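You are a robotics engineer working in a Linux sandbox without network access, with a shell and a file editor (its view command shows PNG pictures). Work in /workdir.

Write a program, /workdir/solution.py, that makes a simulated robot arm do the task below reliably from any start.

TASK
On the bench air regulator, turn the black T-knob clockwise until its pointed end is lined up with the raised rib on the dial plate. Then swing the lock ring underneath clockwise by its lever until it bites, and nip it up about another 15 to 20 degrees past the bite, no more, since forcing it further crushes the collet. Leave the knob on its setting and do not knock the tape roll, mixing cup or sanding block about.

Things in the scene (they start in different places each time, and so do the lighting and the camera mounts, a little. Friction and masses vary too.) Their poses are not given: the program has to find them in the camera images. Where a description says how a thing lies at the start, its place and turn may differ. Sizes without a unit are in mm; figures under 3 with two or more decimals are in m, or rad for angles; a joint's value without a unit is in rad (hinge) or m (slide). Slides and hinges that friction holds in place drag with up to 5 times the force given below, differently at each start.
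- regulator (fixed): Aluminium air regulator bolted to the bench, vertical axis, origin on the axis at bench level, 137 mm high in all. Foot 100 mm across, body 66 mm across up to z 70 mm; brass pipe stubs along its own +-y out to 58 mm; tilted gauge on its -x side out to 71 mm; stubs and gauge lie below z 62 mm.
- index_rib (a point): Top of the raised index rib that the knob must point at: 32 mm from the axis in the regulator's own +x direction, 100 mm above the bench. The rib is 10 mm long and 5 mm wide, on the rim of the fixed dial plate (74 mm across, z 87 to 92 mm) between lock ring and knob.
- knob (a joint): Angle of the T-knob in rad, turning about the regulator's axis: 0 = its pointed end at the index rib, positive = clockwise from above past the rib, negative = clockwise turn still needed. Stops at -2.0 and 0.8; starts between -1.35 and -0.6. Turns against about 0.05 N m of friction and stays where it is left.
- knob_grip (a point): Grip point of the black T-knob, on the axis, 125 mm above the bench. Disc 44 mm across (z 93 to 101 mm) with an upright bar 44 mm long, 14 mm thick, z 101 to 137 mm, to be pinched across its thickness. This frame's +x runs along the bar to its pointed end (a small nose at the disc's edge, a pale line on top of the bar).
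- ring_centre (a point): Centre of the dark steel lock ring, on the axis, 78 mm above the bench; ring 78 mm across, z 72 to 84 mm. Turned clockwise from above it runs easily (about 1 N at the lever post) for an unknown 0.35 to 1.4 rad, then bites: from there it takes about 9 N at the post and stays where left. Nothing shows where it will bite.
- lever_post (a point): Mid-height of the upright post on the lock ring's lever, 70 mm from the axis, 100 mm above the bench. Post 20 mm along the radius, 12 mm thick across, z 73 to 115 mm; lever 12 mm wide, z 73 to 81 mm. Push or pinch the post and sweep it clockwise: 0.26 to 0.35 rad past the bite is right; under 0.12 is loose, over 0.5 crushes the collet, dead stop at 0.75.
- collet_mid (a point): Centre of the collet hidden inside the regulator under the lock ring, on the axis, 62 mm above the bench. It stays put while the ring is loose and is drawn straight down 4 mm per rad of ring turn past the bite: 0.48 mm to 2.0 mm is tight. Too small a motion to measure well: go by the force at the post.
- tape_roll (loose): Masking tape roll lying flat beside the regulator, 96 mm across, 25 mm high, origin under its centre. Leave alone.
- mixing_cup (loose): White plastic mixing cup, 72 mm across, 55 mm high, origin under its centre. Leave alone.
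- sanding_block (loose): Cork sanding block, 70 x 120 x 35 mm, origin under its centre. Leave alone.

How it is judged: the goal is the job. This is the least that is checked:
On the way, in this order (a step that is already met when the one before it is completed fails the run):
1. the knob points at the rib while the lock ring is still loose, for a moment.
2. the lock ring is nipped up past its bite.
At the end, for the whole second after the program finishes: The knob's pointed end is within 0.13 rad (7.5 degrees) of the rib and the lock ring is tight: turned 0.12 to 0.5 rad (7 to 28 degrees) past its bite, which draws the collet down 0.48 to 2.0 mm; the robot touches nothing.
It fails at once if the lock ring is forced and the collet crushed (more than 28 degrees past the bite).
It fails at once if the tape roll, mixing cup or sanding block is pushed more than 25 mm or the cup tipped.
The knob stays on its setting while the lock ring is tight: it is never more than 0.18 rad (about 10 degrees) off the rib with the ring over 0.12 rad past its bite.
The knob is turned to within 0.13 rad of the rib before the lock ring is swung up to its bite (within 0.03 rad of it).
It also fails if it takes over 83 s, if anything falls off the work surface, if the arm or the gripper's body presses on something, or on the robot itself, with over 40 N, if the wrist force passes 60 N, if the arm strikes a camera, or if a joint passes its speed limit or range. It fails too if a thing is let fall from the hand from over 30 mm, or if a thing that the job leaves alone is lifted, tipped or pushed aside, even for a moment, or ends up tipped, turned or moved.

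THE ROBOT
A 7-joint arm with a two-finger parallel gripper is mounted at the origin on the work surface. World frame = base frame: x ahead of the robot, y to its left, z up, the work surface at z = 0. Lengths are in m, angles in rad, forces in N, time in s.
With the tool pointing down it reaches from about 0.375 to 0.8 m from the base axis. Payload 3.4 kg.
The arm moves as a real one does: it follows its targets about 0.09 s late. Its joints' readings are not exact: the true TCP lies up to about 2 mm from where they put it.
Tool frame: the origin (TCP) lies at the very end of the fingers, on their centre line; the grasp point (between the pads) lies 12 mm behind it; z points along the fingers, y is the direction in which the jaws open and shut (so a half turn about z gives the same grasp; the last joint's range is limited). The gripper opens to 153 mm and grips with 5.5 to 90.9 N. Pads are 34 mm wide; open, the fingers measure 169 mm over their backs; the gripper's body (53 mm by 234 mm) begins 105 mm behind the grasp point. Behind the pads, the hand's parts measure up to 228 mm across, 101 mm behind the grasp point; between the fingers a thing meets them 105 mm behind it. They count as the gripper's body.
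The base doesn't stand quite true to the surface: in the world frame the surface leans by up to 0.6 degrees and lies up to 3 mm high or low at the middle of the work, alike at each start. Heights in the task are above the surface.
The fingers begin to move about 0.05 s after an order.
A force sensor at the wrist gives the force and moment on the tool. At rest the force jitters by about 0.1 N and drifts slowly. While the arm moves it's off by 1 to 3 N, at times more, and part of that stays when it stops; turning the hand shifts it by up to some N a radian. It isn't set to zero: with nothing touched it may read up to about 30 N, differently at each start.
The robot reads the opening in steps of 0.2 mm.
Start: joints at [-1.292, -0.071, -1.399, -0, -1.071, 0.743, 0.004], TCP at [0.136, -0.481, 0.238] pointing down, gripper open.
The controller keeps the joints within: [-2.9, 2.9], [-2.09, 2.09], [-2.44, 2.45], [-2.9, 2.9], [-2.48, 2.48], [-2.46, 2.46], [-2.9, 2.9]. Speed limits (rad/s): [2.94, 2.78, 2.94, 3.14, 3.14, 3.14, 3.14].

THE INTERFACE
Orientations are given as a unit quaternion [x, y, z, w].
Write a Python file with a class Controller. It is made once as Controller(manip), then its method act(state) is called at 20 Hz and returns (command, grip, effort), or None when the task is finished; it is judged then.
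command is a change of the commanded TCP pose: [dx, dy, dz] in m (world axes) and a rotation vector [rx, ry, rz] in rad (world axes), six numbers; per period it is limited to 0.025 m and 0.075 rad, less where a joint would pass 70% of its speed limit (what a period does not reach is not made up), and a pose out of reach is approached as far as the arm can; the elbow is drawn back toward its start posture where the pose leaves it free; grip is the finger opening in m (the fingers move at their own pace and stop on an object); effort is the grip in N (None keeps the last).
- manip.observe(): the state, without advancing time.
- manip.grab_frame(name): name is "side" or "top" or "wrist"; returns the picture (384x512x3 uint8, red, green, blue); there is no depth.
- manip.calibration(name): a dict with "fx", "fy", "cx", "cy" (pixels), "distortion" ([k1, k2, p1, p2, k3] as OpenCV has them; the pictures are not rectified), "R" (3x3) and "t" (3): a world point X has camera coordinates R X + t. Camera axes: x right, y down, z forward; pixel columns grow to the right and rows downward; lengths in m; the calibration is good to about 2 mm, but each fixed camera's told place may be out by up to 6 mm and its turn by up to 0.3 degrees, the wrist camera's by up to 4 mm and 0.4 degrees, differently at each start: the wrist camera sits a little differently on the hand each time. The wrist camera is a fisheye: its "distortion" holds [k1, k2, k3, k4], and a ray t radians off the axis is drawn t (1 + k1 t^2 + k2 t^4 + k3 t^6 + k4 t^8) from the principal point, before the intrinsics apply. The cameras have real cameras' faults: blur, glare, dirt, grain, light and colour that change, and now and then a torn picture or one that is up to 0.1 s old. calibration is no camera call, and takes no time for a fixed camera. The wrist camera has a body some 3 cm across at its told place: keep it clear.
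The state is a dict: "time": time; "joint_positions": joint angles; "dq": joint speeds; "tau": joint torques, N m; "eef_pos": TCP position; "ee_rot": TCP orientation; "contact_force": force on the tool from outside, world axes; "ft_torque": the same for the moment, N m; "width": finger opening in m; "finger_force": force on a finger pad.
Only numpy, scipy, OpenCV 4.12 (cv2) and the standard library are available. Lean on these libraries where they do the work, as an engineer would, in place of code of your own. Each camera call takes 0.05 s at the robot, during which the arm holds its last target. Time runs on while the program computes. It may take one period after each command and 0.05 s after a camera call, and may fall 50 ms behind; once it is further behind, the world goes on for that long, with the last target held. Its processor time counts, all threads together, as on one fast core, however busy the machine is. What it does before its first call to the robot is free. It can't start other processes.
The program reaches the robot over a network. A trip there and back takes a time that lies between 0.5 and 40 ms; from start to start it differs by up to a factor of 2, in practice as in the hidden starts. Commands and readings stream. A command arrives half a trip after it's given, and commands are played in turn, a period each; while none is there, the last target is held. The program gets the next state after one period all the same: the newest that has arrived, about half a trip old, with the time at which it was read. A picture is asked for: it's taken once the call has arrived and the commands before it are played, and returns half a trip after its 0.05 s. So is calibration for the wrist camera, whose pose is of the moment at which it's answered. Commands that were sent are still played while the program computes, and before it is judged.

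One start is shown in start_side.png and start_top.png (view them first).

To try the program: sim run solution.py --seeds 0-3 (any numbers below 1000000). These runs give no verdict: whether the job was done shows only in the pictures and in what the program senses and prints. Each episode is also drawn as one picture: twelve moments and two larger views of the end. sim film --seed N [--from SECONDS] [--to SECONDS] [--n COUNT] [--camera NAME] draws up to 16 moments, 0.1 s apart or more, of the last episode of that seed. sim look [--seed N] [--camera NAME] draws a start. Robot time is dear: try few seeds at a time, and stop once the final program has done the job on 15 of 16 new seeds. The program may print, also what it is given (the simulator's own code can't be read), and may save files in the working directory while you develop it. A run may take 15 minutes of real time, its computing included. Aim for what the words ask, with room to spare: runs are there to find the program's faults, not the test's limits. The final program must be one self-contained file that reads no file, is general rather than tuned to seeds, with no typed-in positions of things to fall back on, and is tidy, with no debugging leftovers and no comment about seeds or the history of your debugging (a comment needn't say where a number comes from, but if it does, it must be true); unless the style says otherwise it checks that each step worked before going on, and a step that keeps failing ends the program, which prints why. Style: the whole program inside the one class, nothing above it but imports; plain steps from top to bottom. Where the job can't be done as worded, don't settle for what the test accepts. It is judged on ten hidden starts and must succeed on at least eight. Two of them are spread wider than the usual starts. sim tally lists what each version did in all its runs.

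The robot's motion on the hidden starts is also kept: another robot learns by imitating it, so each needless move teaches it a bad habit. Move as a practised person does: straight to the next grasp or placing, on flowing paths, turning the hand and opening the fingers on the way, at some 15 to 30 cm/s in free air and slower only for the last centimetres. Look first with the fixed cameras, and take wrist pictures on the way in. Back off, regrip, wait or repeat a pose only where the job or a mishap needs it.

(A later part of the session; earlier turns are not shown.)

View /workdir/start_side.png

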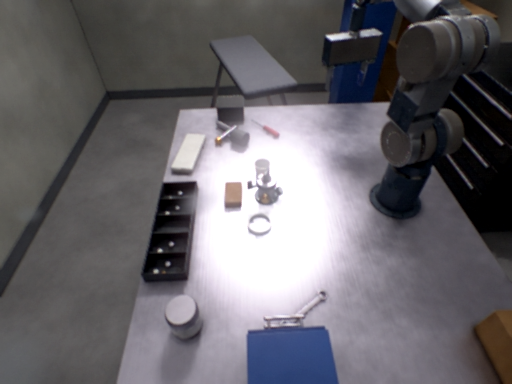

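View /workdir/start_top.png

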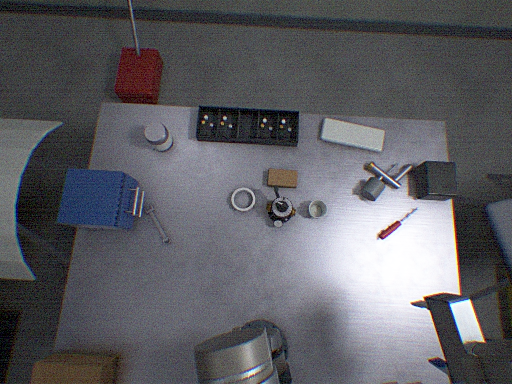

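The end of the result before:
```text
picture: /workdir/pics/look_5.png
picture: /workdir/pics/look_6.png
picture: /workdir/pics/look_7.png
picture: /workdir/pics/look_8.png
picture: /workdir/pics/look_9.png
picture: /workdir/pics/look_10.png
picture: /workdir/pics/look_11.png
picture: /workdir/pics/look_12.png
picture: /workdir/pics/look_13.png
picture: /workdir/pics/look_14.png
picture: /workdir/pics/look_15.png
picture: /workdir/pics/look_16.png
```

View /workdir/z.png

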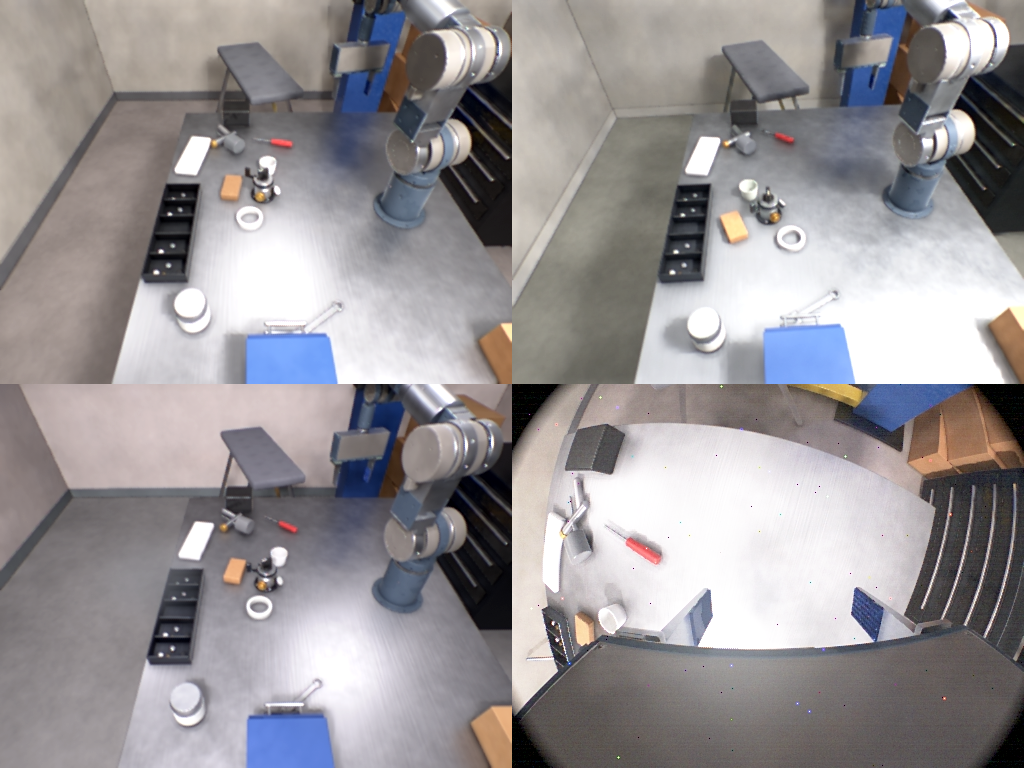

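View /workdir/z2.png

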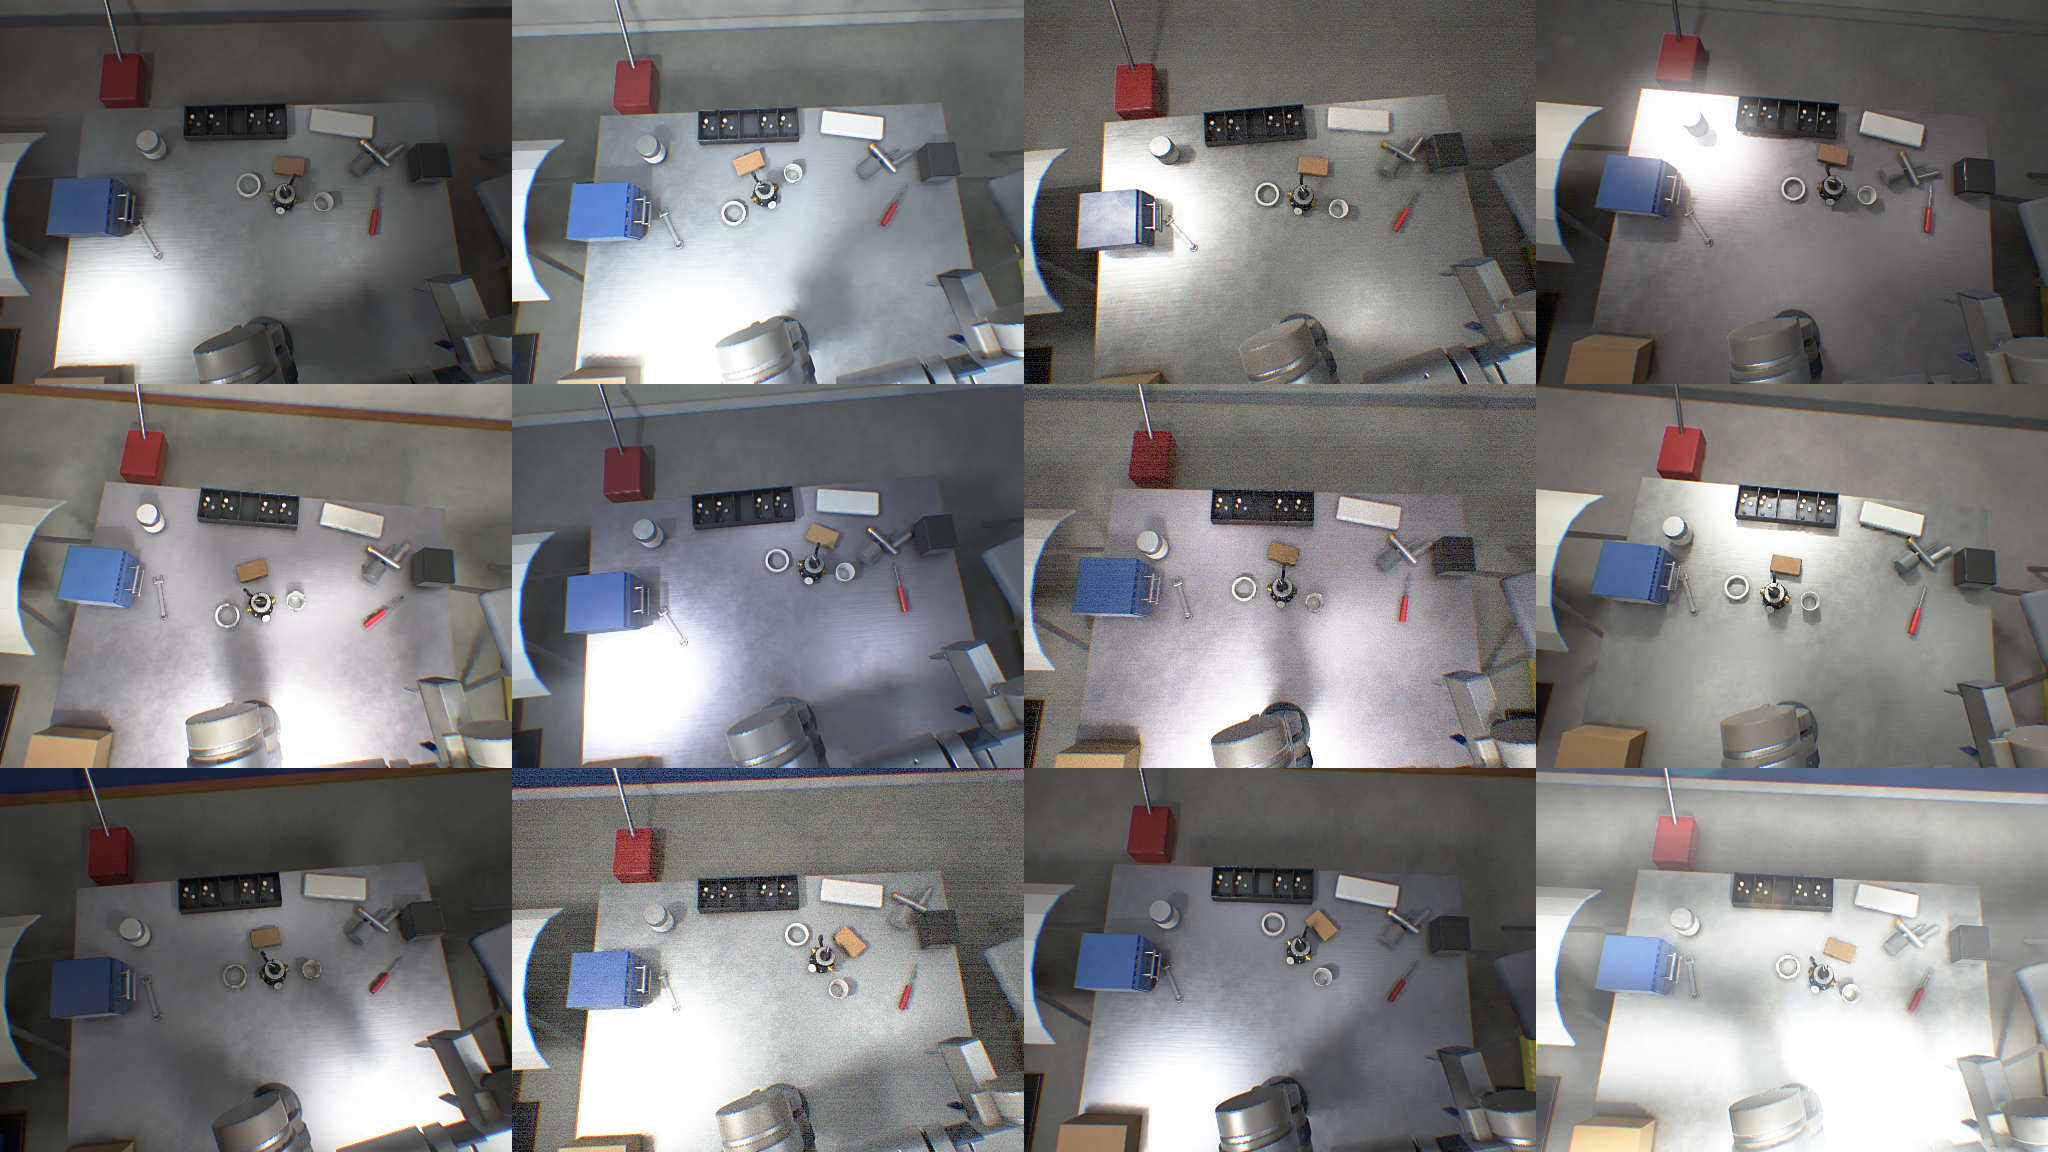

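```bash
cd /workdir; mkdir -p data; cat > grab.py <<'E'
import numpy as np, pickle, time, os
class Controller:
    def __init__(s,m): s.m=m
    def act(s,st):
        m=s.m
        d={'st':st}
        for c in ('top','side','wrist'):
            d[c]=[m.grab_frame(c) for _ in range(3 if c!='wrist' else 1)]
            d[c+'_cal']=m.calibration(c)
        n=len([f for f in os.listdir('data') if f.startswith('g')])
        pickle.dump(d,open(f'data/g{int(time.time()*1000)}.pkl','wb'))
        print(st); print({c:d[c+'_cal'] for c in ('top','side','wrist')})
        return None
E
time sim run grab.py --seeds 0-0; ls data
```

```text
seed 0: ran (1.76 s)
  peaks (forces smoothed over 0.04 s; joint_speed as a share of its limit): {'wrist_N': 0.03, 'joint_speed': 0.0}
  printed:
    {'time': 0.0, 'joint_positions': array([-1.29233246e+00, -7.05009278e-02, -1.39946627e+00,  8.63941160e-05,
           -1.07124140e+00,  7.42708926e-01,  3.75808308e-03]), 'dq': array([-1.94851012e-03, -7.96771794e-04, -1.93881374e-03,  4.34557732e-06,
            9.39813865e-04,  2.71922247e-03,  6.66281999e-04]), 'tau': array([ 9.46156075e-02, -3.67706588e+01,  4.12630300e+01, -1.68917710e+00,
            3.29840225e+00, -3.01559479e-03,  2.87858963e-02]), 'eef_pos': array([ 0.13557712, -0.4808388 ,  0.23786362]), 'ee_rot': array([ 6.03620719e-01,  7.97271339e-01,  4.30848188e-04, -5.03708910e-04]), 'contact_force': array([  3.32454294,   6.16710609, -10.31569836]), 'ft_torque': array([ 0.2073812 , -0.21309005, -0.06200547]), 'finger_force': 0.0, 'width': 0.152847}
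    {'top': {'fx': 309.76, 'fy': 309.76, 'cx': 258.7, 'cy': 190.85999999999999, 'distortion': array([0., 0., 0., 0., 0.]), 'R': array([[-2.38690007e-02, -9.99700121e-01, -5.47170608e-03],
           [-9.74377990e-01,  2.44881346e-02, -2.23579660e-01],
           [ 2.23646605e-01, -5.11308038e-06, -9.74670301e-01]]), 't': array([0.02353521, 0.56050414, 1.11633918])}, 'side': {'fx': 312.56, 'fy': 312.12, 'cx': 259.212, 'cy': 193.892, 'distortion': array([-0.05513,  0.06234, -0.00062,  0.00087, -0.02063]), 'R': array([[-0.99947023,  0.02477797,  0.02110231],
           [ 0.00260259,  0.70715104, -0.70705773],
           [-0.03244198, -0.70662823, -0.7068409 ]]), 't': array([0.55085835, 0.05946838, 1.23699984])}, 'wrist': {'fx': 212.11599999999999, 'fy': 212.38000000000002, 'cx': 252.66799999999998, 'cy': 190.9, 'distortion': array([-1.84e-02, -1.22e-03, -1.33e-03,  4.00e-05]), 'R': array([[-9.62469211e-01, -2.71390856e-01,  1.47875293e-04],
           [-2.62994689e-01,  9.32826984e-01,  2.46307959e-01],
           [-6.69836699e-02,  2.37024936e-01, -9.69191605e-01]]), 't': array([0.0191158 , 0.45142416, 0.5746809 ])}}
1 run
g1799224488110.pkl

real	0m3.546s
user	0m0.029s
sys	0m0.004s
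```

```bash
cd /workdir; sed -i '/print(st)/d' grab.py; rm data/*; for s in 0 1 2 3 4 5 9 11; do sim run grab.py --seeds $s-$s | head -1; mv data/g1*.pkl data/s$s.pkl; done
cat > lib.py <<'E'
import numpy as np, cv2, pickle
from scipy.spatial.transform import Rotation as Rot
def proj(cal,X):
    P=X@cal['R'].T+cal['t']; d=cal['distortion']
    if len(d)==4:
        r=np.hypot(P[...,0],P[...,1]); t=np.arctan2(r,P[...,2]); t2=t*t
        s=t*(1+t2*(d[0]+t2*(d[1]+t2*(d[2]+t2*d[3]))))/np.maximum(r,1e-9)
        x,y=P[...,0]*s,P[...,1]*s
    else:
        a,b=P[...,0]/P[...,2],P[...,1]/P[...,2]; r2=a*a+b*b
        k=1+r2*(d[0]+r2*(d[1]+r2*d[4]))
        x=a*k+2*d[2]*a*b+d[3]*(r2+2*a*a); y=b*k+d[2]*(r2+2*b*b)+2*d[3]*a*b
    return np.stack([cal['fx']*x+cal['cx'],cal['fy']*y+cal['cy']],-1)
def rect(img,cal,c,z,half,step):
    g=np.arange(half,-half-1e-9,-step)
    X=np.stack(list(np.meshgrid(c[0]+g,c[1]+g,indexing='ij'))+[np.full((len(g),len(g)),z)],-1)
    uv=proj(cal,X).astype(np.float32)
    return cv2.remap(img,uv[...,0],uv[...,1],cv2.INTER_CUBIC)
E
python3 -c "
from lib import *
T=[];S=[]
for s in (0,1,2,3,4,5,9,11):
    d=pickle.load(open(f'data/s{s}.pkl','rb'))
    c=d['wrist_cal'];R=Rot.from_quat(d['st']['ee_rot']).as_matrix()
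    print(R.T@(-c['R'].T@c['t']-d['st']['eef_pos']), (c['R']@R).round(3).ravel(), -d['top_cal']['R'].T@d['top_cal']['t'])
    T.append(rect(np.mean(d['top'],0).astype(np.uint8),d['top_cal'],(.55,-.06),.092,.2,.0008))
    S.append(rect(np.mean(d['side'],0).astype(np.uint8),d['side_cal'],(.55,-.06),.092,.2,.0008))
cv2.imwrite('z.png',np.vstack([np.hstack(x) for x in (T[:4],S[:4],T[4:],S[4:])])[...,::-1])
"
```

View /workdir/z.png

```text
seed 0: ran (1.76 s)
seed 1: ran (1.72 s)
seed 2: ran (1.73 s)
seed 3: ran (1.76 s)
seed 4: ran (1.77 s)
seed 5: ran (1.75 s)
seed 9: ran (1.73 s)
seed 11: ran (1.77 s)
[-0.07920071  0.01921344 -0.20802356] [-0.    -1.    -0.     0.97  -0.    -0.245  0.245 -0.     0.97 ] [0.29703919 0.00980816 1.21350875]
[-0.07922004  0.01919448 -0.20808204] [-0.    -1.    -0.     0.97   0.    -0.245  0.245 -0.     0.97 ] [0.27965117 0.02031157 1.23470008]
[-0.07923219  0.01915093 -0.20808018] [ 0.    -1.    -0.     0.97   0.    -0.245  0.245 -0.     0.97 ] [0.29111019 0.03724952 1.24000102]
[-0.07920502  0.01918033 -0.20807572] [-0.    -1.    -0.     0.97   0.    -0.245  0.245 -0.     0.97 ] [0.30414464 0.0204485  1.24078359]
[-0.07921339  0.01916878 -0.20807112] [ 0.    -1.    -0.     0.97   0.    -0.245  0.245 -0.     0.97 ] [0.28072603 0.00719766 1.2380401 ]
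[-0.07921     0.01918406 -0.2080518 ] [ 0.    -1.    -0.     0.97   0.    -0.245  0.245 -0.     0.97 ] [0.28955448 0.03218395 1.22574516]
[-0.07923624  0.01913552 -0.20802743] [ 0.    -1.    -0.     0.97   0.    -0.245  0.245 -0.     0.97 ] [0.29004313 0.01960071 1.23933179]
[-0.07922986  0.01918217 -0.2081067 ] [ 0.    -1.    -0.     0.97   0.    -0.245  0.245 -0.     0.97 ] [0.28667155 0.01213446 1.2451889 ]
```

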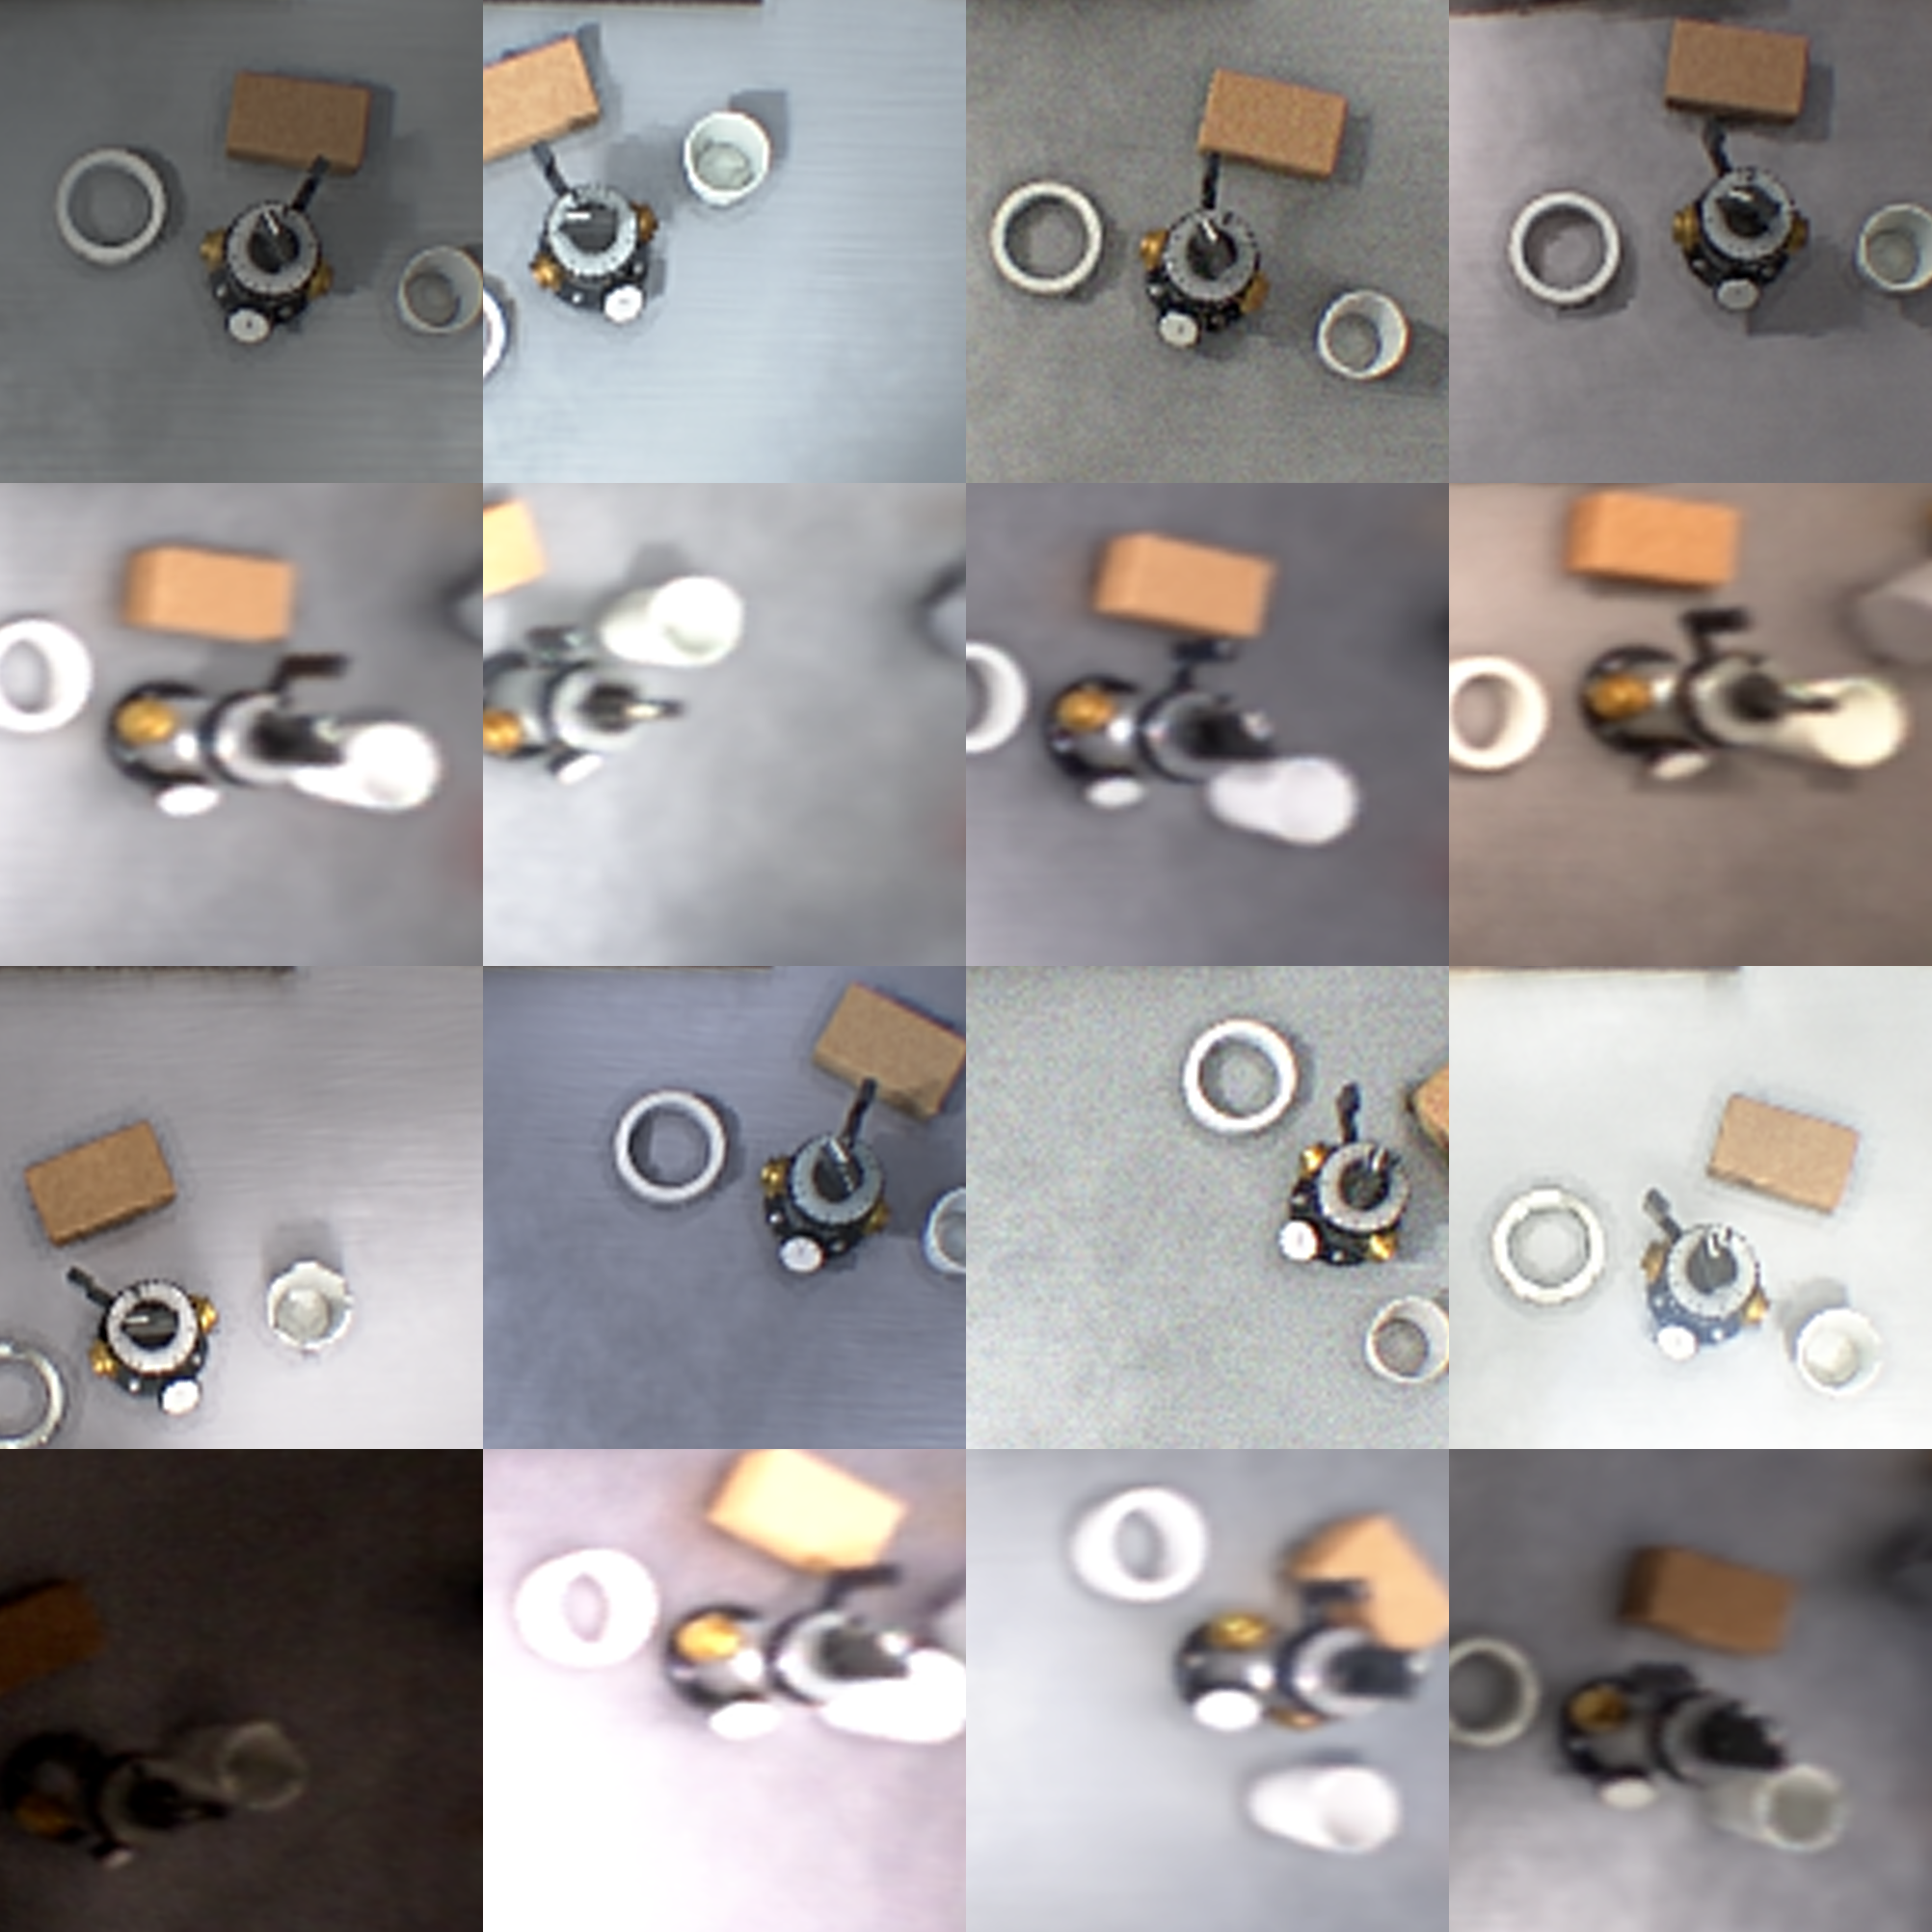

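```bash
cd /workdir; cat > ex1.py <<'E'
import numpy as np, pickle
from scipy.spatial.transform import Rotation as Rot
class Controller:
    def __init__(s,m): s.m=m; s.g=s.run(); s.log=[]; s.pics=[]; s.grip=.153
    def act(s,st):
        s.st=st
        r=next(s.g,None)
        s.log.append((st,s.p.copy()))
        if r is None: pickle.dump((s.log,s.pics),open('data/ex1.pkl','wb'))
        return r
    def pic(s):
        t0=s.m.observe(); im=s.m.grab_frame('wrist'); t1=s.m.observe(); c=s.m.calibration('wrist'); t2=s.m.observe()
        print(s.st['time'],t0['time'],t1['time'],t2['time'])
        s.pics.append((im,c,t0,t1,t2))
    def go(s,q,T,pics=()):
        a=s.p.copy(); n=int(T/.05)
        for i in range(1,n+1):
            u=i/n; u=u*u*(3-2*u); p=a+(np.array(q)-a)*u; d=p-s.p; s.p=p
            yield [d[0],d[1],d[2],0,0,d[3]],s.grip,20
            if i in pics: s.pic()
    def run(s):
        R=Rot.from_quat(s.st['ee_rot']).as_matrix()
        s.p=np.r_[s.st['eef_pos'],np.arctan2(R[1,0],R[0,0])]
        s.grip=.06
        x,y,a=.548,-.0864,np.pi+.35
        yield from s.go([x,y,.2,a],3,(40,46,52))
        yield from s.go([x,y,.2,a],.5,(10,))
        yield from s.go([x,y,.15,a],.6,(6,))
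        yield from s.go([x,y,.15,a],.4,(8,))
        yield from s.go([x,y,.115,a],.6)
        yield from s.go([x,y,.115,a],.4,(8,))
        yield from s.go([x,y,.16,a],.6)
        yield from s.go([x,y,.16,a-1.2],1.4)
        yield from s.go([x,y,.16,a-1.2],.4,(8,))
        c=lambda b:[x+.07*np.cos(b),y+.07*np.sin(b),.16,b+np.pi]
        yield from s.go(c(-.45),1)
        yield from s.go(c(-.45),.4,(8,))
        for b in np.arange(-.45,-2.2,-.02): yield from s.go(c(b),.05)
        yield from s.go(s.p,.5,(8,))
E
sim run ex1.py --seeds 0-0; python3 -c "
from lib import *
np.set_printoptions(precision=3,suppress=True,linewidth=200)
log,pics=pickle.load(open('data/ex1.pkl','rb'))
for st,p in log[::4]:
    R=Rot.from_quat(st['ee_rot']).as_matrix();yaw=np.arctan2(R[1,0],R[0,0])%(2*np.pi)
    print('%.2f'%st['time'],p,((st['eef_pos']-p[:3])*1e3).round(1),'%.3f'%(yaw-p[3]),R[:2,2],st['contact_force'].round(1),st['ft_torque'].round(2),'%.4f'%st['width'],st['joint_positions'].round(2))
cv2.imwrite('z.png',np.vstack([np.hstack([p[0] for p in pics[i:i+3]]) for i in (1,4,7)])[...,::-1])
"
```

View /workdir/z.png

```text
seed 0: ran (16.09 s)
  peaks (forces smoothed over 0.04 s; joint_speed as a share of its limit): {'wrist_N': 2.86, 'joint_speed': 0.42}
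  printed:
    1.9917 1.9917 2.0583 2.0667
    2.3667 2.3667 2.4333 2.4417
    2.7417 2.7417 2.8083 2.825
    3.725 3.725 3.7917 3.8083
    4.1083 4.1083 4.1667 4.1833
    4.8333 4.8333 4.9 4.9083
    5.8583 5.8583 5.925 5.9333
    8.2333 8.2333 8.3 8.3083
    9.7083 9.7083 9.775 9.7917
    14.5917 14.5917 14.6583 14.675
seed 0 drawn, picture: /workdir/pics/film_10_0.png
1 run
0.00 [ 0.136 -0.481  0.238  1.847] [-0.3 -0.3  0. ] -0.001 [-0.     0.001] [  3.3   6.2 -10.3] [ 0.21 -0.21 -0.06] 0.1528 [-1.29 -0.07 -1.4   0.   -1.07  0.74  0.  ]
0.19 [ 0.144 -0.473  0.237  1.878] [-7.  -6.9  0.8] -0.027 [-0.     0.001] [  2.5   6.1 -10.2] [ 0.16 -0.15 -0.07] 0.1324 [-1.29 -0.07 -1.4   0.   -1.07  0.74  0.  ]
0.39 [ 0.161 -0.457  0.236  1.946] [-13.4 -13.2   1.6] -0.053 [-0.     0.001] [ 2.1  5.8 -9.8] [ 0.18 -0.17 -0.06] 0.0885 [-1.26 -0.09 -1.42  0.   -1.08  0.73 -0.01]
0.59 [ 0.185 -0.433  0.233  2.044] [-18.5 -18.    2.3] -0.074 [-0.  0.] [  2.    6.3 -11.2] [ 0.2  -0.19 -0.06] 0.0607 [-1.21 -0.12 -1.45  0.   -1.1   0.72 -0.04]
0.79 [ 0.216 -0.404  0.23   2.167] [-22.9 -22.2   2.8] -0.092 [0. 0.] [  2.4   6.4 -10.9] [ 0.21 -0.18 -0.05] 0.0600 [-1.14 -0.16 -1.49  0.   -1.11  0.7  -0.07]
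0.99 [ 0.252 -0.37   0.227  2.309] [-26.4 -25.4   3.1] -0.106 [0. 0.] [  2.8   6.4 -10.8] [ 0.23 -0.19 -0.05] 0.0600 [-1.05 -0.2  -1.52  0.   -1.13  0.69 -0.11]
1.19 [ 0.291 -0.332  0.224  2.465] [-28.8 -27.5   3.4] -0.115 [ 0. -0.] [  2.8   6.  -10.4] [ 0.25 -0.18 -0.04] 0.0600 [-0.94 -0.23 -1.55  0.   -1.14  0.67 -0.15]
1.39 [ 0.331 -0.293  0.22   2.627] [-30.2 -28.5   3.5] -0.119 [ 0. -0.] [  2.4   6.7 -10.8] [ 0.26 -0.17 -0.04] 0.0600 [-0.81 -0.24 -1.57  0.   -1.15  0.67 -0.18]
1.59 [ 0.373 -0.254  0.216  2.792] [-31.  -28.    3.6] -0.120 [-0.  0.] [ 2.1  6.8 -9.9] [ 0.29 -0.16 -0.03] 0.0600 [-0.69 -0.24 -1.57  0.   -1.14  0.66 -0.22]
1.79 [ 0.413 -0.216  0.212  2.951] [-29.8 -27.3   3.2] -0.116 [ 0.001 -0.   ] [  1.7   6.4 -11.1] [ 0.28 -0.15 -0.02] 0.0600 [-0.56 -0.21 -1.56  0.   -1.13  0.66 -0.26]
1.99 [ 0.45  -0.18   0.209  3.101] [-27.9 -25.2   3.1] -0.107 [ 0.001 -0.   ] [  2.5   6.4 -10.4] [ 0.3  -0.13  0.  ] 0.0600 [-0.45 -0.16 -1.53  0.   -1.1   0.67 -0.3 ]
2.27 [ 0.484 -0.148  0.206  3.234] [-26.5 -24.6   3. ] -0.099 [-0.    -0.001] [ 1.3  5.4 -9.8] [ 0.23 -0.03 -0.  ] 0.0600 [-0.36 -0.11 -1.49 -0.   -1.08  0.68 -0.35]
2.54 [ 0.511 -0.121  0.203  3.346] [-18.  -16.7   2.1] -0.070 [-0.001  0.   ] [  0.4   4.8 -10.4] [0.22 0.   0.01] 0.0600 [-0.27 -0.04 -1.43 -0.   -1.04  0.7  -0.4 ]
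2.74 [ 0.532 -0.101  0.201  3.43 ] [-15.5 -15.6   2.3] -0.061 [ 0.001 -0.   ] [  2.7   6.6 -11.3] [ 0.32 -0.1   0.02] 0.0600 [-0.22  0.01 -1.39 -0.   -1.02  0.72 -0.45]
3.02 [ 0.545 -0.089  0.2    3.48 ] [-9.7 -9.4  1.2] -0.036 [-0.001  0.   ] [ 1.9  4.7 -9.9] [ 0.27 -0.05  0.02] 0.0600 [-0.18  0.06 -1.36 -0.   -1.    0.73 -0.48]
3.23 [ 0.548 -0.086  0.2    3.492] [-0.9 -1.7  0.9] -0.006 [ 0. -0.] [  2.7   5.4 -10. ] [ 0.32 -0.12  0.03] 0.0600 [-0.16  0.08 -1.33 -0.   -0.99  0.74 -0.5 ]
3.42 [ 0.548 -0.086  0.2    3.492] [ 0.1 -0.2  0.5] 0.000 [-0. -0.] [  2.    5.4 -10.5] [ 0.29 -0.07  0.02] 0.0600 [-0.15  0.09 -1.33 -0.   -0.98  0.74 -0.5 ]
3.62 [ 0.548 -0.086  0.2    3.492] [-0.  -0.3  0.7] 0.000 [-0. -0.] [  1.9   5.6 -10.5] [ 0.3  -0.06  0.03] 0.0600 [-0.15  0.09 -1.33 -0.   -0.98  0.74 -0.5 ]
3.91 [ 0.548 -0.086  0.191  3.492] [-0.1 -0.4  9.7] 0.000 [-0. -0.] [  1.9   5.8 -10.3] [ 0.3  -0.05  0.02] 0.0600 [-0.15  0.09 -1.33 -0.   -0.98  0.74 -0.5 ]
4.11 [ 0.548 -0.086  0.165  3.492] [ 1.5 -0.6 22.3] 0.000 [ 0.004 -0.001] [ 2.8  5.3 -9.2] [ 0.29 -0.09  0.03] 0.0600 [-0.15  0.09 -1.35 -0.   -0.98  0.72 -0.5 ]
4.38 [ 0.548 -0.086  0.15   3.492] [ 0.6 -0.5 10.1] 0.000 [ 0.001 -0.   ] [  2.1   5.5 -10.1] [ 0.27 -0.13  0.02] 0.0600 [-0.15  0.09 -1.4  -0.   -0.97  0.68 -0.5 ]
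4.58 [ 0.548 -0.086  0.15   3.492] [-1.7 -0.1 -1.3] 0.000 [-0.005  0.001] [  2.    5.7 -11.2] [ 0.3  -0.04  0.02] 0.0600 [-0.15  0.1  -1.42 -0.   -0.96  0.67 -0.5 ]
4.78 [ 0.548 -0.086  0.15   3.492] [ 0.5 -0.5  0.7] 0.000 [ 0. -0.] [  2.1   5.4 -10.7] [ 0.28 -0.08  0.03] 0.0600 [-0.15  0.1  -1.41 -0.   -0.96  0.67 -0.5 ]
5.06 [ 0.548 -0.086  0.139  3.492] [ 1.1 -0.5 11. ] 0.000 [ 0.002 -0.   ] [  2.2   5.3 -10.3] [ 0.29 -0.06  0.03] 0.0600 [-0.15  0.1  -1.42 -0.   -0.96  0.66 -0.5 ]
5.26 [ 0.548 -0.086  0.121  3.492] [ 1.  -0.5 15.2] 0.000 [ 0.003 -0.001] [ 2.4  4.9 -9.7] [ 0.28 -0.08  0.02] 0.0600 [-0.15  0.1  -1.44 -0.   -0.95  0.64 -0.5 ]
5.46 [ 0.548 -0.086  0.115  3.492] [-1.6 -0.1  2. ] 0.000 [-0.004  0.001] [  1.7   5.2 -11.1] [ 0.29 -0.07  0.03] 0.0600 [-0.15  0.11 -1.47 -0.   -0.95  0.62 -0.5 ]
5.66 [ 0.548 -0.086  0.115  3.492] [-0.6 -0.3 -0.4] 0.000 [-0.002  0.   ] [  2.5   5.5 -10.5] [ 0.29 -0.08  0.02] 0.0600 [-0.15  0.11 -1.47 -0.   -0.94  0.62 -0.5 ]
5.86 [ 0.548 -0.086  0.116  3.492] [ 0.4 -0.4 -0.3] 0.000 [ 0. -0.] [  2.3   5.8 -10.5] [ 0.29 -0.08  0.04] 0.0600 [-0.15  0.11 -1.47  0.   -0.94  0.62 -0.5 ]
6.13 [ 0.548 -0.086  0.134  3.492] [ -0.4  -0.3 -15.8] 0.000 [-0.001  0.   ] [  1.7   5.3 -11.6] [ 0.28 -0.06  0.01] 0.0600 [-0.15  0.11 -1.46 -0.   -0.94  0.62 -0.5 ]
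6.33 [ 0.548 -0.086  0.156  3.492] [  0.6  -0.5 -14.3] 0.000 [ 0.001 -0.   ] [  1.9   5.1 -10. ] [ 0.3  -0.07  0.03] 0.0600 [-0.15  0.1  -1.43 -0.   -0.96  0.65 -0.5 ]
6.53 [ 0.548 -0.086  0.16   3.473] [ 2.5 -0.8  2. ] 0.019 [ 0.006 -0.001] [ 2.   5.  -9.3] [ 0.29 -0.07  0.03] 0.0600 [-0.15  0.09 -1.4  -0.   -0.97  0.68 -0.5 ]
6.73 [ 0.548 -0.086  0.16   3.34 ] [ 0.2 -0.3  1.1] 0.104 [ 0.001 -0.   ] [  2.1   5.2 -10.4] [ 0.28 -0.06  0.03] 0.0600 [-0.15  0.09 -1.4   0.   -0.97  0.68 -0.46]
6.93 [ 0.548 -0.086  0.16   3.12 ] [-0.3 -0.3  0.4] 0.167 [-0.001  0.   ] [  2.3   5.8 -10. ] [ 0.29 -0.1   0.02] 0.0600 [-0.15  0.09 -1.4  -0.   -0.97  0.68 -0.3 ]
7.13 [ 0.548 -0.086  0.16   2.858] [-0.3 -0.3  0.4] 0.195 [-0.001  0.   ] [ 1.9  6.1 -9.9] [ 0.3  -0.12  0.01] 0.0600 [-0.15  0.09 -1.4  -0.   -0.97  0.68 -0.07]
7.33 [ 0.548 -0.086  0.16   2.603] [-0.3 -0.3  0.4] 0.188 [-0.001  0.   ] [  2.5   5.9 -10.7] [ 0.28 -0.14 -0.03] 0.0600 [-0.15  0.09 -1.4  -0.   -0.97  0.68  0.2 ]
7.53 [ 0.548 -0.086  0.16   2.4  ] [-0.3 -0.3  0.4] 0.147 [-0.001  0.   ] [  2.9   6.6 -10.5] [ 0.28 -0.18 -0.03] 0.0600 [-0.15  0.09 -1.4  -0.   -0.97  0.68  0.44]
7.73 [ 0.548 -0.086  0.16   2.296] [-0.4 -0.3  0.4] 0.070 [-0.001  0.   ] [  2.7   6.8 -10.3] [ 0.27 -0.19 -0.04] 0.0600 [-0.15  0.09 -1.4  -0.   -0.97  0.68  0.62]
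7.93 [ 0.548 -0.086  0.16   2.292] [-0.4 -0.3  0.4] 0.004 [-0.001  0.   ] [  3.2   6.5 -10.5] [ 0.25 -0.2  -0.04] 0.0600 [-0.15  0.09 -1.4  -0.   -0.97  0.68  0.69]
8.13 [ 0.548 -0.086  0.16   2.292] [-0.4 -0.3  0.2] 0.000 [-0.001  0.   ] [  3.2   6.2 -10.7] [ 0.25 -0.2  -0.04] 0.0600 [-0.15  0.09 -1.4   0.   -0.97  0.68  0.7 ]
8.41 [ 0.552 -0.088  0.16   2.316] [-3.8  1.4  0.5] -0.023 [-0.  0.] [  2.5   6.2 -10.1] [ 0.26 -0.17 -0.05] 0.0600 [-0.15  0.09 -1.4   0.   -0.97  0.68  0.7 ]
8.61 [ 0.566 -0.095  0.16   2.404] [-11.7   5.2   0.6] -0.068 [-0.001  0.   ] [  2.3   5.8 -10.9] [ 0.28 -0.15 -0.05] 0.0600 [-0.16  0.11 -1.38  0.   -0.96  0.69  0.65]
8.81 [ 0.584 -0.104  0.16   2.521] [-14.2   6.4   0.6] -0.087 [-0.001  0.   ] [  2.7   6.4 -10.8] [ 0.28 -0.16 -0.05] 0.0600 [-0.17  0.16 -1.33  0.   -0.94  0.71  0.54]
9.01 [ 0.601 -0.112  0.16   2.629] [-12.2   5.5   0.5] -0.079 [-0.001  0.   ] [  2.5   6.  -10. ] [ 0.26 -0.17 -0.03] 0.0600 [-0.18  0.22 -1.27  0.   -0.91  0.74  0.41]
9.21 [ 0.611 -0.117  0.16   2.689] [-5.7  2.3  0.3] -0.041 [-0.  0.] [  2.2   5.4 -10.9] [ 0.26 -0.18 -0.02] 0.0600 [-0.18  0.27 -1.22  0.   -0.89  0.76  0.31]
9.41 [ 0.611 -0.117  0.16   2.692] [ 0.5 -0.7  0.3] -0.003 [-0.  0.] [  2.7   6.1 -10.4] [ 0.27 -0.19 -0.02] 0.0600 [-0.19  0.29 -1.19  0.   -0.88  0.77  0.27]
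9.61 [ 0.611 -0.117  0.16   2.692] [-0.3 -0.5  0.4] -0.000 [-0.001  0.   ] [  2.6   5.9 -10.5] [ 0.28 -0.15 -0.02] 0.0600 [-0.19  0.29 -1.2   0.   -0.88  0.77  0.26]
9.89 [ 0.61  -0.119  0.16   2.652] [0.9 2.  0.6] 0.040 [-0.  0.] [  2.2   5.6 -10.6] [ 0.26 -0.15 -0.  ] 0.0600 [-0.19  0.29 -1.2   0.   -0.88  0.77  0.26]
10.09 [ 0.607 -0.124  0.16   2.572] [2.8 3.9 1.3] 0.060 [ 0.001 -0.   ] [  2.9   6.5 -10.1] [ 0.29 -0.18 -0.02] 0.0600 [-0.19  0.29 -1.2   0.   -0.88  0.77  0.32]
10.29 [ 0.604 -0.129  0.16   2.492] [2.9 3.4 1.2] 0.060 [ 0.001 -0.   ] [  2.7   6.  -10.3] [ 0.28 -0.16 -0.03] 0.0600 [-0.2   0.28 -1.21  0.   -0.88  0.77  0.39]
10.49 [ 0.6   -0.133  0.16   2.412] [3.2 3.1 1.3] 0.060 [ 0.001 -0.   ] [  2.7   5.9 -10.6] [ 0.27 -0.18 -0.03] 0.0600 [-0.21  0.27 -1.21  0.   -0.89  0.77  0.46]
10.69 [ 0.596 -0.137  0.16   2.332] [3.4 3.  1.2] 0.060 [ 0.001 -0.   ] [  3.3   6.4 -10. ] [ 0.27 -0.19 -0.05] 0.0600 [-0.22  0.27 -1.22  0.   -0.89  0.76  0.53]
10.89 [ 0.592 -0.141  0.16   2.252] [3.7 2.7 1.2] 0.061 [ 0.001 -0.   ] [  3.2   6.  -10.2] [ 0.26 -0.19 -0.05] 0.0600 [-0.22  0.26 -1.23  0.   -0.89  0.76  0.6 ]
11.09 [ 0.588 -0.144  0.16   2.172] [3.9 2.4 1.2] 0.060 [ 0.001 -0.   ] [  3.    6.  -10.5] [ 0.25 -0.19 -0.04] 0.0600 [-0.23  0.25 -1.24  0.   -0.9   0.75  0.68]
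11.29 [ 0.583 -0.147  0.16   2.092] [4.  2.1 1.2] 0.060 [ 0.001 -0.   ] [  2.5   6.  -10.6] [ 0.24 -0.19 -0.04] 0.0600 [-0.24  0.24 -1.25  0.   -0.9   0.75  0.75]
11.49 [ 0.578 -0.15   0.16   2.012] [4.2 1.8 1.3] 0.060 [ 0.001 -0.   ] [  2.8   6.6 -11.1] [ 0.23 -0.2  -0.05] 0.0600 [-0.25  0.23 -1.26  0.   -0.91  0.74  0.82]
11.69 [ 0.573 -0.152  0.16   1.932] [4.3 1.5 1.2] 0.060 [ 0.001 -0.   ] [ 3.   5.8 -9.9] [ 0.23 -0.21 -0.05] 0.0600 [-0.25  0.21 -1.28  0.   -0.91  0.74  0.9 ]
11.89 [ 0.567 -0.154  0.16   1.852] [4.4 1.2 1.3] 0.060 [ 0.001 -0.   ] [  3.9   5.7 -10.8] [ 0.22 -0.23 -0.06] 0.0600 [-0.26  0.2  -1.29  0.   -0.92  0.73  0.97]
12.09 [ 0.562 -0.155  0.16   1.772] [4.6 0.9 1.3] 0.060 [ 0.001 -0.   ] [  3.8   6.5 -10.3] [ 0.21 -0.22 -0.05] 0.0600 [-0.26  0.19 -1.3   0.   -0.93  0.72  1.05]
12.29 [ 0.556 -0.156  0.16   1.692] [4.6 0.6 1.3] 0.060 [ 0.001 -0.   ] [  3.3   6.5 -10.5] [ 0.2  -0.21 -0.06] 0.0600 [-0.27  0.17 -1.32  0.   -0.93  0.72  1.12]
12.49 [ 0.551 -0.156  0.16   1.612] [4.6 0.2 1.2] 0.060 [ 0.001 -0.   ] [  3.6   6.9 -10.1] [ 0.18 -0.23 -0.07] 0.0600 [-0.27  0.16 -1.33  0.   -0.94  0.71  1.2 ]
12.69 [ 0.545 -0.156  0.16   1.532] [ 4.7 -0.1  1.2] 0.060 [ 0.001 -0.   ] [  3.2   6.1 -10.4] [ 0.18 -0.21 -0.06] 0.0600 [-0.27  0.14 -1.35  0.   -0.95  0.7   1.28]
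12.89 [ 0.54  -0.156  0.16   1.452] [ 4.6 -0.5  1.2] 0.060 [ 0.001 -0.   ] [  3.3   5.9 -10.5] [ 0.17 -0.21 -0.07] 0.0600 [-0.28  0.13 -1.37  0.   -0.95  0.7   1.35]
13.09 [ 0.534 -0.155  0.16   1.372] [ 4.6 -0.8  1.3] 0.060 [ 0.001 -0.   ] [  3.7   6.4 -10.6] [ 0.16 -0.22 -0.08] 0.0600 [-0.28  0.11 -1.38  0.   -0.96  0.69  1.43]
13.29 [ 0.529 -0.154  0.16   1.292] [ 4.5 -1.2  1.3] 0.060 [ 0.001 -0.   ] [  3.7   5.9 -10.7] [ 0.14 -0.21 -0.06] 0.0600 [-0.28  0.09 -1.4   0.   -0.97  0.68  1.51]
13.49 [ 0.523 -0.152  0.16   1.212] [ 4.4 -1.5  1.2] 0.060 [ 0.001 -0.   ] [  3.1   6.3 -10.5] [ 0.15 -0.2  -0.06] 0.0600 [-0.28  0.08 -1.41  0.   -0.98  0.67  1.59]
13.69 [ 0.518 -0.15   0.16   1.132] [ 4.2 -2.2  1.3] 0.060 [ 0.001 -0.   ] [  4.1   6.5 -10.1] [ 0.15 -0.21 -0.06] 0.0600 [-0.28  0.06 -1.43  0.   -0.98  0.67  1.67]
13.89 [ 0.513 -0.147  0.16   1.052] [ 4.  -2.9  1.3] 0.059 [ 0.001 -0.   ] [  3.8   6.1 -10.6] [ 0.14 -0.2  -0.07] 0.0600 [-0.28  0.05 -1.44  0.   -0.99  0.66  1.75]
14.09 [ 0.509 -0.144  0.16   0.972] [ 3.8 -3.1  1.3] 0.059 [ 0.001 -0.   ] [  3.3   5.9 -10.2] [ 0.12 -0.2  -0.07] 0.0600 [-0.28  0.03 -1.46  0.   -1.    0.66  1.83]
14.29 [ 0.507 -0.143  0.16   0.952] [ 0.4 -1.   1.3] 0.008 [ 0.001 -0.   ] [  3.7   6.3 -10.4] [ 0.13 -0.15 -0.07] 0.0600 [-0.27  0.02 -1.47  0.   -1.    0.65  1.91]
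14.49 [ 0.507 -0.143  0.16   0.952] [ 0.  -0.6  1. ] -0.000 [ 0.001 -0.   ] [  4.    5.7 -10.4] [ 0.1  -0.19 -0.06] 0.0600 [-0.27  0.01 -1.47  0.   -1.    0.65  1.92]
14.78 [ 0.507 -0.143  0.16   0.952] [ 0.1 -0.4  0.6] -0.000 [0. 0.] [  4.    5.6 -10.7] [ 0.11 -0.2  -0.06] 0.0600 [-0.27  0.02 -1.47  0.   -1.    0.65  1.92]
```

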